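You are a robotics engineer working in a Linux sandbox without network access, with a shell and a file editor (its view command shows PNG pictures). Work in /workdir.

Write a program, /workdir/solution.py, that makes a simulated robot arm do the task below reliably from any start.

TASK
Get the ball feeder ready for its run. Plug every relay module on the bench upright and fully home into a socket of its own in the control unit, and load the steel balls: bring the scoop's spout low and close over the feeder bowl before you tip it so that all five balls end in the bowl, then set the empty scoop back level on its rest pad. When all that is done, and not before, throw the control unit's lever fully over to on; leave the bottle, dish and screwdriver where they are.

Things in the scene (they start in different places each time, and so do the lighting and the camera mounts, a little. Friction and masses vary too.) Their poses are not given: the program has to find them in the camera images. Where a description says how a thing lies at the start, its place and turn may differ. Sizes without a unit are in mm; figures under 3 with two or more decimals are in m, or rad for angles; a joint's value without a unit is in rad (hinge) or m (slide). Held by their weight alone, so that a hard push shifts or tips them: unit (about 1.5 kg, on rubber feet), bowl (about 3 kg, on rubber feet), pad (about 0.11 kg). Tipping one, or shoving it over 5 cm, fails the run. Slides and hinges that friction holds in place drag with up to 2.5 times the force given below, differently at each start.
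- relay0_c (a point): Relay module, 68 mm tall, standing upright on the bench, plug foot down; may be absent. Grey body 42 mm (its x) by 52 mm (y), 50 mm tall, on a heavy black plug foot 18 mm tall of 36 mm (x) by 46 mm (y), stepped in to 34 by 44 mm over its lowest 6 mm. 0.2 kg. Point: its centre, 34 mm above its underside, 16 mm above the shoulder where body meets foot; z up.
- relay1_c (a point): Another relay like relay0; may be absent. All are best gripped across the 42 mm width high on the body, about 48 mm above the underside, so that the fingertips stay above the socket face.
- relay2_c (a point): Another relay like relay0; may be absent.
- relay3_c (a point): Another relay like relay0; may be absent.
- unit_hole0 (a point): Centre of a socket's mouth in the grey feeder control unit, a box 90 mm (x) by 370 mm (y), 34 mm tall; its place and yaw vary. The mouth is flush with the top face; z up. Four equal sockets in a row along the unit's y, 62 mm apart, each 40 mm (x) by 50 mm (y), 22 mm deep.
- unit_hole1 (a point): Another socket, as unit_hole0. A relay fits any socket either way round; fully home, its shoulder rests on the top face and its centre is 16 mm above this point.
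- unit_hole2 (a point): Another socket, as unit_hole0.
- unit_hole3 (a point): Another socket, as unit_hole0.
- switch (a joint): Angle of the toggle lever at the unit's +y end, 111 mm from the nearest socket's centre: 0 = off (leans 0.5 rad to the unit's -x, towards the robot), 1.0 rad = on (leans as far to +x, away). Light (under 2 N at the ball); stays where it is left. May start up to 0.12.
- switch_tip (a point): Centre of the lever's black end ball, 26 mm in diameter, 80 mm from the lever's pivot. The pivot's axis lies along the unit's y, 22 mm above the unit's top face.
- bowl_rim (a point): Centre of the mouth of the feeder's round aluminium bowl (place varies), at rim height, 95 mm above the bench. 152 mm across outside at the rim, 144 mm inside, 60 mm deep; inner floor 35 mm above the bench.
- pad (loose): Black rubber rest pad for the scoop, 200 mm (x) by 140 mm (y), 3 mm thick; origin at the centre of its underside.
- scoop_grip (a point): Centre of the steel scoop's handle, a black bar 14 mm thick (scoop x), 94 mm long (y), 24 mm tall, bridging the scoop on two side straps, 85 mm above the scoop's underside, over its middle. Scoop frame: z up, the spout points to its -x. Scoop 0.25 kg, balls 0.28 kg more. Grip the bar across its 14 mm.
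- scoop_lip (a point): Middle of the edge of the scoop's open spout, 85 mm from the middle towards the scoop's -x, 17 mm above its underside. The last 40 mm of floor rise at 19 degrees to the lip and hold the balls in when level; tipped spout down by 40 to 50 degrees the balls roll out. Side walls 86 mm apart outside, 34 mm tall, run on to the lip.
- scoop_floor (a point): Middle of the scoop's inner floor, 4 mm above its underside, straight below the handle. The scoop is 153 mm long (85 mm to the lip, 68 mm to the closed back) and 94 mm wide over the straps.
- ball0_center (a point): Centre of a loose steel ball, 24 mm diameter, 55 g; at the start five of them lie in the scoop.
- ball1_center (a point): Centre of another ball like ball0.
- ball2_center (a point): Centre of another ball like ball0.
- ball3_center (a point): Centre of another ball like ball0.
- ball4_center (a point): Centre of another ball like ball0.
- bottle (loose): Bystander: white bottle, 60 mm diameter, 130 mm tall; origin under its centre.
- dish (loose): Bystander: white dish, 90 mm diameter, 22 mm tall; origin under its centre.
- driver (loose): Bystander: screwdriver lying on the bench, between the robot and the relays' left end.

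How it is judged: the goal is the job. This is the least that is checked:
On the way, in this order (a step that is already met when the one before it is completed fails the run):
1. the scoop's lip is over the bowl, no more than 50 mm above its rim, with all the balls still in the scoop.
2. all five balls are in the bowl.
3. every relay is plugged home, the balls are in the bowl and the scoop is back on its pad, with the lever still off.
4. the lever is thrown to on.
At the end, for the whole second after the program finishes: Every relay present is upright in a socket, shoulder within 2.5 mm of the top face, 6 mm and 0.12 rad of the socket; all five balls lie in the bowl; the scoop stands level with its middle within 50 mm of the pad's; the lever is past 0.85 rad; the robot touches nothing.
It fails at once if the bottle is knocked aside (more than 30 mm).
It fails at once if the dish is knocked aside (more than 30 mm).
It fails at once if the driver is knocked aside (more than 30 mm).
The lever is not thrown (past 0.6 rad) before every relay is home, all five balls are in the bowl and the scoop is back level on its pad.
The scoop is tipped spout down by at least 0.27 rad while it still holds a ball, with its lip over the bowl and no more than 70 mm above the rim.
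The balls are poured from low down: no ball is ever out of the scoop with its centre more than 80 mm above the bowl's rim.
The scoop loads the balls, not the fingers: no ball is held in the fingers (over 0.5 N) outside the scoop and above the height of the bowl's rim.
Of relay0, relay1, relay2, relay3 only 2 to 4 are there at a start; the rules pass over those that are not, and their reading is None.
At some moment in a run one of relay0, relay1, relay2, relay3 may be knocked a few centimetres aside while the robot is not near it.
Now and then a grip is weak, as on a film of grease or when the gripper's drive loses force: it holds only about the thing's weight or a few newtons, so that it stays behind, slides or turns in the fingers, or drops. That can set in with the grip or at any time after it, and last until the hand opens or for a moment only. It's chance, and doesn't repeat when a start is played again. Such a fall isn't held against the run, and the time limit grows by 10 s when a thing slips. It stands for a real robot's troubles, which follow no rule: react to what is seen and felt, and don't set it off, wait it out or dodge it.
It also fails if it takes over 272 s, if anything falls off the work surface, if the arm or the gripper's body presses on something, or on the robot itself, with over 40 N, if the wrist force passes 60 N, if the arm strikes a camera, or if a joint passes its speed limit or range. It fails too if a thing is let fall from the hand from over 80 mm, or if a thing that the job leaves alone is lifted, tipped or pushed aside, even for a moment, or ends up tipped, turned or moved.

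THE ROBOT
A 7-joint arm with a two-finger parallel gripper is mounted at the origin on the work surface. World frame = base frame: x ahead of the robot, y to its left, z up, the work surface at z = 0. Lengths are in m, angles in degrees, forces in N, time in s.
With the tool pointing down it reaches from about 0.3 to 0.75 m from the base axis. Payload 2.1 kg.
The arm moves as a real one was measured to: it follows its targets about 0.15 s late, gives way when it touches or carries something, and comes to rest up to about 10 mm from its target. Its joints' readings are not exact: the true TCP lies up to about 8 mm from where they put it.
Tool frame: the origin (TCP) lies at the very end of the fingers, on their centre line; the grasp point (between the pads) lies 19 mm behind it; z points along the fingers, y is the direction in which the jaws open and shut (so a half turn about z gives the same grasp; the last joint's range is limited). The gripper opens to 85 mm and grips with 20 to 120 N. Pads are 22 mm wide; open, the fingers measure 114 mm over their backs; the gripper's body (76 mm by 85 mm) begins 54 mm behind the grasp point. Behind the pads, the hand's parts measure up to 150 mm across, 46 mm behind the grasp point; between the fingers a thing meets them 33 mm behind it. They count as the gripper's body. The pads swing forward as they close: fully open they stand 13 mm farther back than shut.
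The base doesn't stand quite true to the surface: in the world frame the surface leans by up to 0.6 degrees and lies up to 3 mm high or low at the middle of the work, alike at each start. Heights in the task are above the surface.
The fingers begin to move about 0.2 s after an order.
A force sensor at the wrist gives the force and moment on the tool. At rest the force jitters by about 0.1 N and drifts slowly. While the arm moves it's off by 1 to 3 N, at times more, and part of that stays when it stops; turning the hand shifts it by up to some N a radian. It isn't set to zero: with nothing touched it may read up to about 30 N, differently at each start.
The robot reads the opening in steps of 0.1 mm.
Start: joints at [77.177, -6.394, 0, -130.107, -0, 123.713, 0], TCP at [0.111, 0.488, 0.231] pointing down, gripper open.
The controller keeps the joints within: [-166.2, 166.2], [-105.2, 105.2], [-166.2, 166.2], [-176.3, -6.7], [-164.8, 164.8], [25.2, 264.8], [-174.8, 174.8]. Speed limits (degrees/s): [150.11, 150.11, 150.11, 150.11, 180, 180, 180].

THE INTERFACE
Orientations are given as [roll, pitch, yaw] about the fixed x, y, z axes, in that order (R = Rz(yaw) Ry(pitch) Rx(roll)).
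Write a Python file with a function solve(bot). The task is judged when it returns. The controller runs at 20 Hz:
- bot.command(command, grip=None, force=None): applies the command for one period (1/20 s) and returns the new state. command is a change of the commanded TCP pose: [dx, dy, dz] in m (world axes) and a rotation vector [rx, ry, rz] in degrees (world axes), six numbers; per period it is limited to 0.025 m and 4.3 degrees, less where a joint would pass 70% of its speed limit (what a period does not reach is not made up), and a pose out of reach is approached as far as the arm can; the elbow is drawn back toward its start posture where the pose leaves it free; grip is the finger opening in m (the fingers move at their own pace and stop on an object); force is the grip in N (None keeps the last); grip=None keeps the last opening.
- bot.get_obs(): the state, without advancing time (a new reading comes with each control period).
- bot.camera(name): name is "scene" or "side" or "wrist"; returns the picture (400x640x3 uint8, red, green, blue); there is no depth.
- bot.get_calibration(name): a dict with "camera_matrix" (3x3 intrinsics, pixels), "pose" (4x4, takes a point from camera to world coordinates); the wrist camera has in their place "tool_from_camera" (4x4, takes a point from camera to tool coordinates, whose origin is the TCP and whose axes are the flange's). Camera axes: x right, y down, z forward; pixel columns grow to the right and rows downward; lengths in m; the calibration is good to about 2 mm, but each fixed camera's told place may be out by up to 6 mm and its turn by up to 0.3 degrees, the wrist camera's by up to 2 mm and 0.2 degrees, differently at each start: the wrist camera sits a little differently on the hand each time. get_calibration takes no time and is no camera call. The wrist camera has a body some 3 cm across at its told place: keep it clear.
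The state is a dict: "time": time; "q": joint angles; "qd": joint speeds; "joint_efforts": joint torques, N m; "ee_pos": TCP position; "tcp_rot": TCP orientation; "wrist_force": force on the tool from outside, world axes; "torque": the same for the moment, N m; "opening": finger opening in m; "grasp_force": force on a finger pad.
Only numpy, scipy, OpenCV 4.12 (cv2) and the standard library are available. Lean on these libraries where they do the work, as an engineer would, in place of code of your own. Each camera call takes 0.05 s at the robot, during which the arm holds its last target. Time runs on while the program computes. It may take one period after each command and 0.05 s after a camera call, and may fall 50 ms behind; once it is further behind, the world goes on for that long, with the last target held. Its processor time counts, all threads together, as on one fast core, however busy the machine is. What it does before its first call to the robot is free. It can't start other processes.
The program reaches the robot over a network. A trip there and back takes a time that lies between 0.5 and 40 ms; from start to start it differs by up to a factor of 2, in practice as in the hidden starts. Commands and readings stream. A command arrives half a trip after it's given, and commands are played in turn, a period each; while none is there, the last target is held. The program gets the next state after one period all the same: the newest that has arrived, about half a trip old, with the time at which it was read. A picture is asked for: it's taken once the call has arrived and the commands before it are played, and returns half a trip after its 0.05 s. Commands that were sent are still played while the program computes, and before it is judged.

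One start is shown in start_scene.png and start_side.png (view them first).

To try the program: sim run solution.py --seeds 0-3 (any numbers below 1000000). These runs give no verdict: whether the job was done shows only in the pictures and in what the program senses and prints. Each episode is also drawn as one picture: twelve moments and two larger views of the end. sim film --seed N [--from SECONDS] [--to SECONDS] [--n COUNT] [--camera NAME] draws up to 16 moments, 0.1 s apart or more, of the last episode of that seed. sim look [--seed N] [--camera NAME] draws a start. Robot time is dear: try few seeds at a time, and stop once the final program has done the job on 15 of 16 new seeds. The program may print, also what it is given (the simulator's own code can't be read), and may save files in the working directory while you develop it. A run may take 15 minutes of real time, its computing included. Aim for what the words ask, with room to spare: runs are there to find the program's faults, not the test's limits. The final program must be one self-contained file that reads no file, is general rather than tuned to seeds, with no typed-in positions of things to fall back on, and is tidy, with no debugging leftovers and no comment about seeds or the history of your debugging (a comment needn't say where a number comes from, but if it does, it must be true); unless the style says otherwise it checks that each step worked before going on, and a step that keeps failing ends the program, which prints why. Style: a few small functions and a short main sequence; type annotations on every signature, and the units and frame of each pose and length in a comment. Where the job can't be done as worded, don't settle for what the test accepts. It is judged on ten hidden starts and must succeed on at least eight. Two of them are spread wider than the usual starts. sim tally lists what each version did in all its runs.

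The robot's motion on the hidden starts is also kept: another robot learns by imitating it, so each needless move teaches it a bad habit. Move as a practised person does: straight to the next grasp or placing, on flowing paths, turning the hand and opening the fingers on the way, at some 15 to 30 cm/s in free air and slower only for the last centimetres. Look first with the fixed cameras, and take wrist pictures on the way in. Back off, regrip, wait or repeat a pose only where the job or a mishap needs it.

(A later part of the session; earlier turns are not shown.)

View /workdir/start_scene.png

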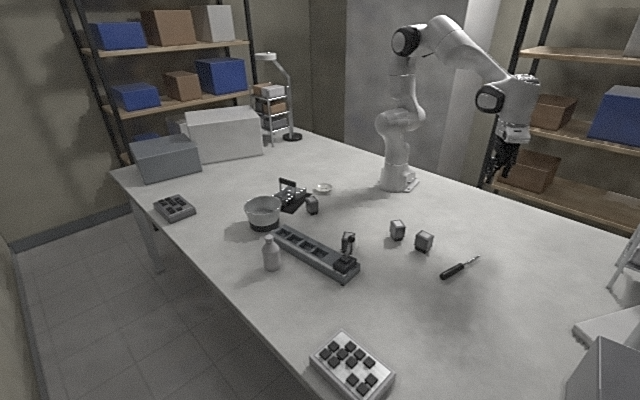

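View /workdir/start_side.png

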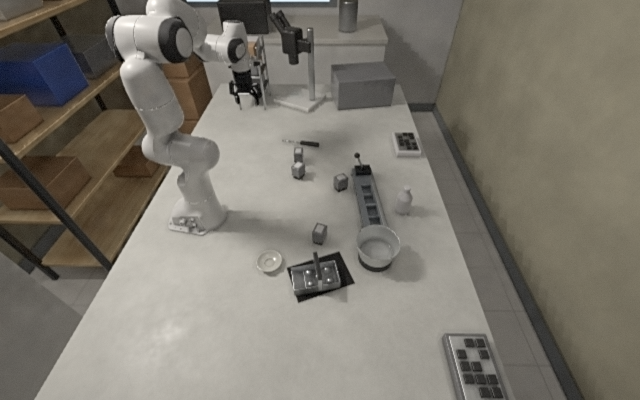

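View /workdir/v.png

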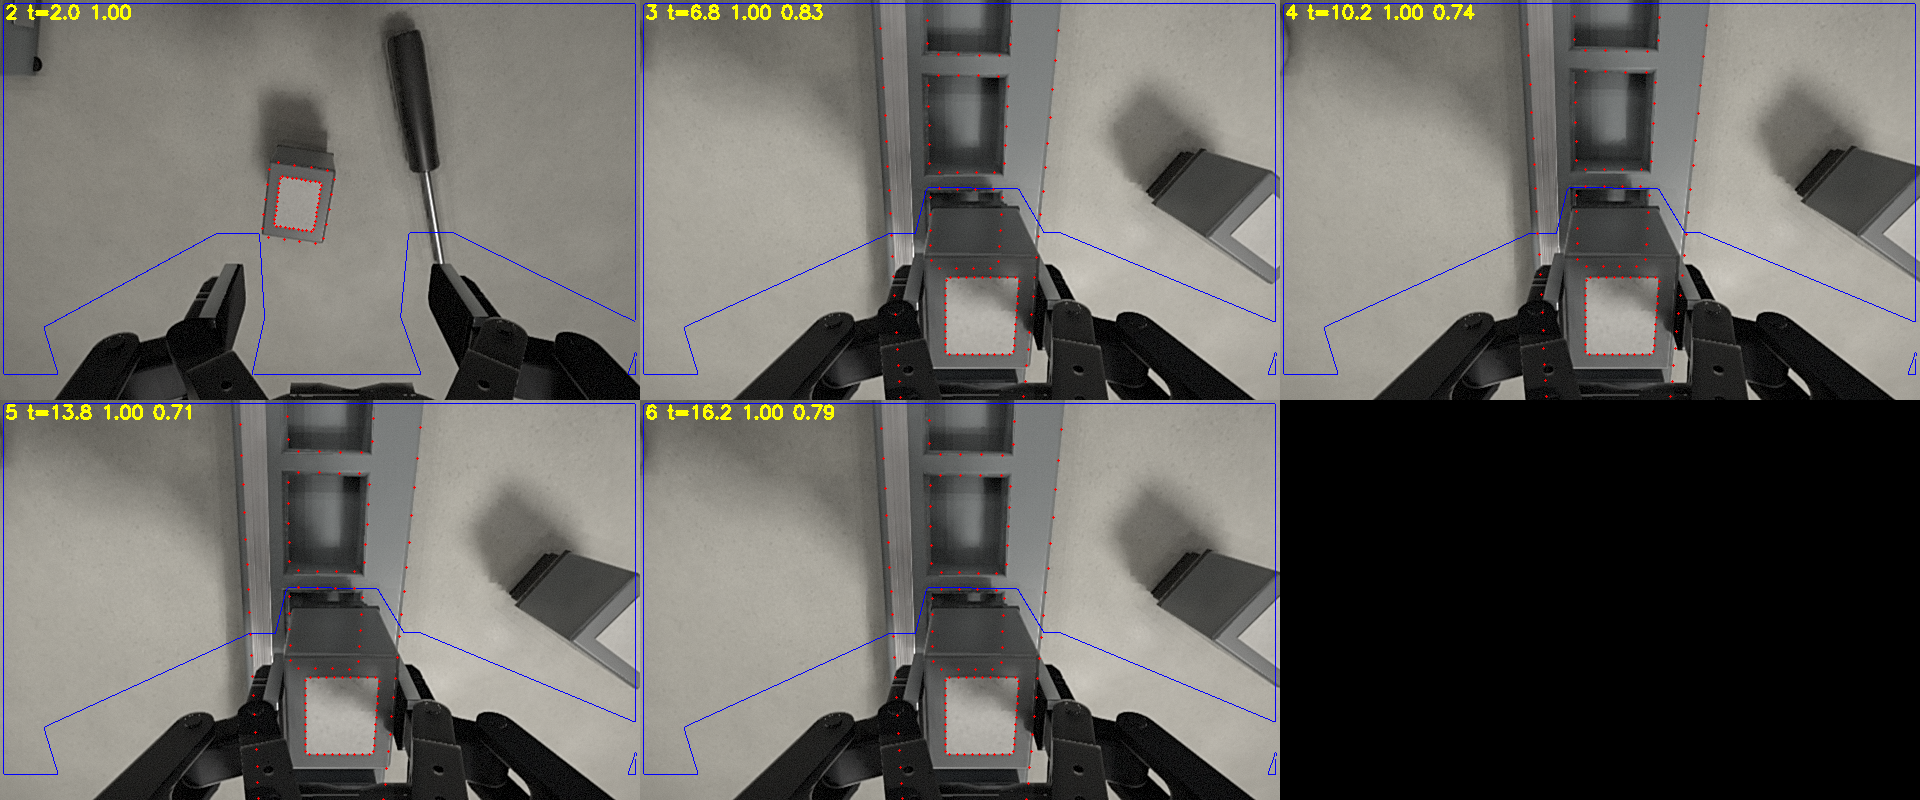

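```bash
cd /workdir; cat > m1.py <<'E'
from show import *
from scipy.ndimage import map_coordinates
L=load('20786140')
out=[]
for i in (3,5):
    V=view(L['views'][i]); V.image=L['views'][i]['pic'].mean(2)
    T=S.pose((.5705,.149,.003),np.radians(-6.0))
    xs=np.arange(-60,60,.15)/1e3; ys=np.arange(-110,40,.15)/1e3; X,Y=np.meshgrid(xs,ys)
    p=V.project(S.apply(T,np.stack([X,Y,X*0+.034],-1))); im=map_coordinates(V.image,[p[...,1],p[...,0]],order=3)
    o=cv2.cvtColor(np.clip(im*1.6,0,255).astype('u1'),cv2.COLOR_GRAY2RGB)
    for k in range(-60,60,5): u=int((k+60)/.15); cv2.line(o,(u,0),(u,30 if k%10==0 else 15),(255,0,0))
    for k in range(-110,40,5): u=int((k+110)/.15); cv2.line(o,(0,u),(30 if k%10==0 else 15,u),(255,0,0))
    out.append(o)
    from scipy.signal import find_peaks
    for nm,pr,ax in (('x',im[(ys>-.03)&(ys<0)].mean(0),xs),('y',im[:,abs(xs)<.012].mean(1),ys)):
        g=np.gradient(pr); k=find_peaks(abs(g),height=.5)[0]; print(nm,[(round(float(ax[j]*1e3),1),round(float(g[j]),1)) for j in k])
sheet(out,2)
E
python3 m1.py
cat > ident.py <<'E'
import numpy as np,pickle,sys,io,contextlib
from scipy.spatial.transform import Rotation as Rot
exec(open('ik.py').read().split('for b in')[0])
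np.set_printoptions(precision=3,suppress=True,linewidth=200)
d=pickle.load(open('data/p1.pkl','rb'))
o=d['log'][100][2]; L=.2807
for k in (0,100,200,480):
    o=d['log'][k][2]; p,R,J=fk(np.radians(o['q']),L); print((p-o['ee_pos'])*1e3,(Rot.from_matrix(R)*Rot.from_euler('xyz',o['tcp_rot'],degrees=True).inv()).as_rotvec(degrees=True))
def ik(q,p,R):
    q=q.copy(); q[2]=0; idx=[0,1,3,4,5,6]
    for i in range(5):
        a,B,J=fk(q,L); q[idx]+=np.linalg.solve(J[:,idx],np.r_[p-a,Rot.from_matrix(R@B.T).as_rotvec()])
    return q
T=[];Q=[];C=[];V=[]
for p,qq,o in d['log']:
    T.append(o['time']);Q.append(o['q']);V.append(o['qd']);C.append(np.degrees(ik(np.radians(o['q']),p,Rot.from_quat(qq).as_matrix())))
T,Q,C,V=map(np.array,(T,Q,C,V)); pickle.dump((T,Q,C,V),open('data/id.pkl','wb'))
import cv2
im=np.full((7*220,1800,3),255,'u1')
for j in range(7):
    y0=j*220+110
    for s,col in ((C[:,j]-Q[:,j],(0,0,255)),(V[:,j]*.13,(255,0,0)),(0*T,(0,0,0))):
        cv2.polylines(im,[np.c_[T*70,y0-s*35].astype('i4')],False,col)
cv2.imwrite('v2.png',im)
E
python3 ident.py
```

View /workdir/v.png

View /workdir/v2.png

```text
x [(-56.3, -0.8), (-53.6, -0.6), (-51.8, -1.1), (-45.0, -1.0), (-44.4, 0.8), (-43.5, -7.6), (-41.9, 3.0), (-41.0, -1.1), (-21.8, 1.0), (-21.0, -4.6), (-19.7, -8.7), (-18.0, 1.1), (-17.3, -1.9), (-16.2, -1.5), (-12.6, 0.9), (-10.7, 0.8), (-9.3, 0.9), (-8.1, 1.4), (-6.9, 3.1), (-3.6, 0.6), (1.2, -0.6), (2.7, -0.6), (5.7, -0.8), (7.6, -1.1), (9.4, -0.6), (11.5, -2.2), (15.1, -0.6), (16.8, -1.5), (19.2, -1.0), (20.2, 4.1), (21.7, -1.2), (23.2, 3.1), (26.5, -0.5), (29.4, -1.4), (30.3, 13.2), (31.0, -3.8), (32.1, -1.7), (32.8, 1.8), (33.9, 0.7), (34.6, -2.4), (35.4, 1.4), (36.4, 1.4), (37.6, -2.5), (38.5, 3.8), (39.1, -0.9), (40.2, -1.3), (40.9, 1.4), (42.3, -7.4), (43.3, 1.2), (45.4, -2.8), (46.3, 6.5), (49.9, 0.6), (51.1, 0.6), (54.7, 1.1), (55.8, 1.1), (58.8, 0.7), (59.4, 0.6)]
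y [(-75.6, 52.4), (-65.6, -0.6), (-63.8, -2.7), (-62.4, -1.4), (-60.8, -2.7), (-59.0, -0.7), (-54.0, -1.1), (-53.3, 5.8), (-52.1, 4.0), (-50.9, 2.8), (-50.0, -0.7), (-43.8, 0.6), (-42.3, -3.8), (-41.1, -2.1), (-38.0, 0.7), (-33.0, 2.5), (-29.4, 0.9), (-9.0, -0.9), (-7.8, -0.9), (-6.9, -0.7), (-5.6, -1.8), (-4.1, -0.8), (-2.9, -0.8), (0.3, -0.5), (1.5, -0.6), (2.1, 0.5), (4.3, 1.0), (5.5, 0.7), (7.3, 1.0), (9.6, 4.8), (10.8, -6.2), (11.7, 0.9), (15.0, -1.5), (16.6, -0.7), (17.4, 2.1), (18.4, -4.1), (19.3, 3.1), (20.4, -4.1), (21.3, 0.7), (23.7, 1.0), (25.3, -4.0), (26.4, 1.8), (27.6, 2.3), (28.6, -2.7), (29.5, 5.6), (30.6, -0.7), (35.4, -0.5), (36.1, 0.6)]
x [(-55.8, -0.7), (-53.1, -0.6), (-51.3, -1.2), (-44.7, -1.1), (-44.1, 1.1), (-43.4, -7.8), (-41.6, 2.7), (-40.7, -1.2), (-21.5, 1.3), (-20.7, -5.2), (-19.4, -10.0), (-17.7, 1.3), (-17.0, -1.9), (-15.9, -1.7), (-15.2, 0.6), (-12.9, 0.8), (-11.3, 0.7), (-6.5, 2.6), (-3.8, 0.8), (1.5, -0.9), (3.3, -0.6), (4.3, -0.5), (5.7, -0.6), (6.4, -0.5), (7.6, -0.9), (8.4, -1.1), (9.6, -0.6), (11.7, -2.0), (15.4, -0.9), (16.9, -1.5), (19.2, -0.7), (20.5, 4.2), (21.1, -0.6), (22.0, -1.9), (23.4, 3.9), (24.7, -0.5), (29.7, -1.9), (30.6, 13.0), (31.3, -3.5), (32.4, -1.6), (33.1, 1.7), (34.9, -2.1), (35.7, 1.0), (36.9, 1.3), (38.1, -2.2), (38.8, 3.7), (39.4, -0.6), (40.5, -1.2), (41.2, 1.2), (42.6, -7.8), (43.8, 0.7), (45.7, -3.1), (46.6, 7.4), (49.9, 0.7), (54.9, 1.2), (55.8, 1.1), (59.2, 0.9)]
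y [(-74.4, 42.2), (-66.0, -0.6), (-65.1, -0.7), (-63.9, -1.9), (-63.2, -2.2), (-60.6, -2.5), (-56.3, -0.7), (-55.4, 0.7), (-54.0, -0.8), (-53.1, 5.2), (-51.9, 4.8), (-50.6, 2.5), (-43.8, 1.2), (-42.5, -3.6), (-41.0, -1.8), (-37.8, 1.1), (-36.6, 0.5), (-36.2, 0.5), (-34.8, 0.6), (-33.2, 2.5), (-29.6, 1.2), (-13.1, -0.5), (-9.0, -1.3), (-7.8, -0.8), (-5.3, -1.5), (-3.0, -0.7), (3.0, -0.9), (4.6, 1.0), (6.6, 1.2), (7.6, 1.2), (8.2, -0.6), (9.6, 4.4), (10.8, -4.9), (12.4, -0.5), (15.0, -1.4), (17.5, 2.2), (18.6, -5.6), (19.3, 3.8), (20.4, -5.2), (21.1, 0.5), (22.2, 0.9), (22.8, -0.6), (23.5, 1.4), (25.0, -2.3), (26.2, 1.4), (27.4, 1.9), (28.5, -1.9), (29.4, 5.3), (30.6, -0.7), (33.1, 0.6)]
0.2807150379000518
[-0.  -0.  -0.3] [-0. -0. -0.]
[-0.004 -0.006 -0.3  ] [-0. -0.  0.]
[-0.005 -0.006 -0.3  ] [-0. -0.  0.]
[-0.007 -0.001 -0.3  ] [-0.  0.  0.]
```

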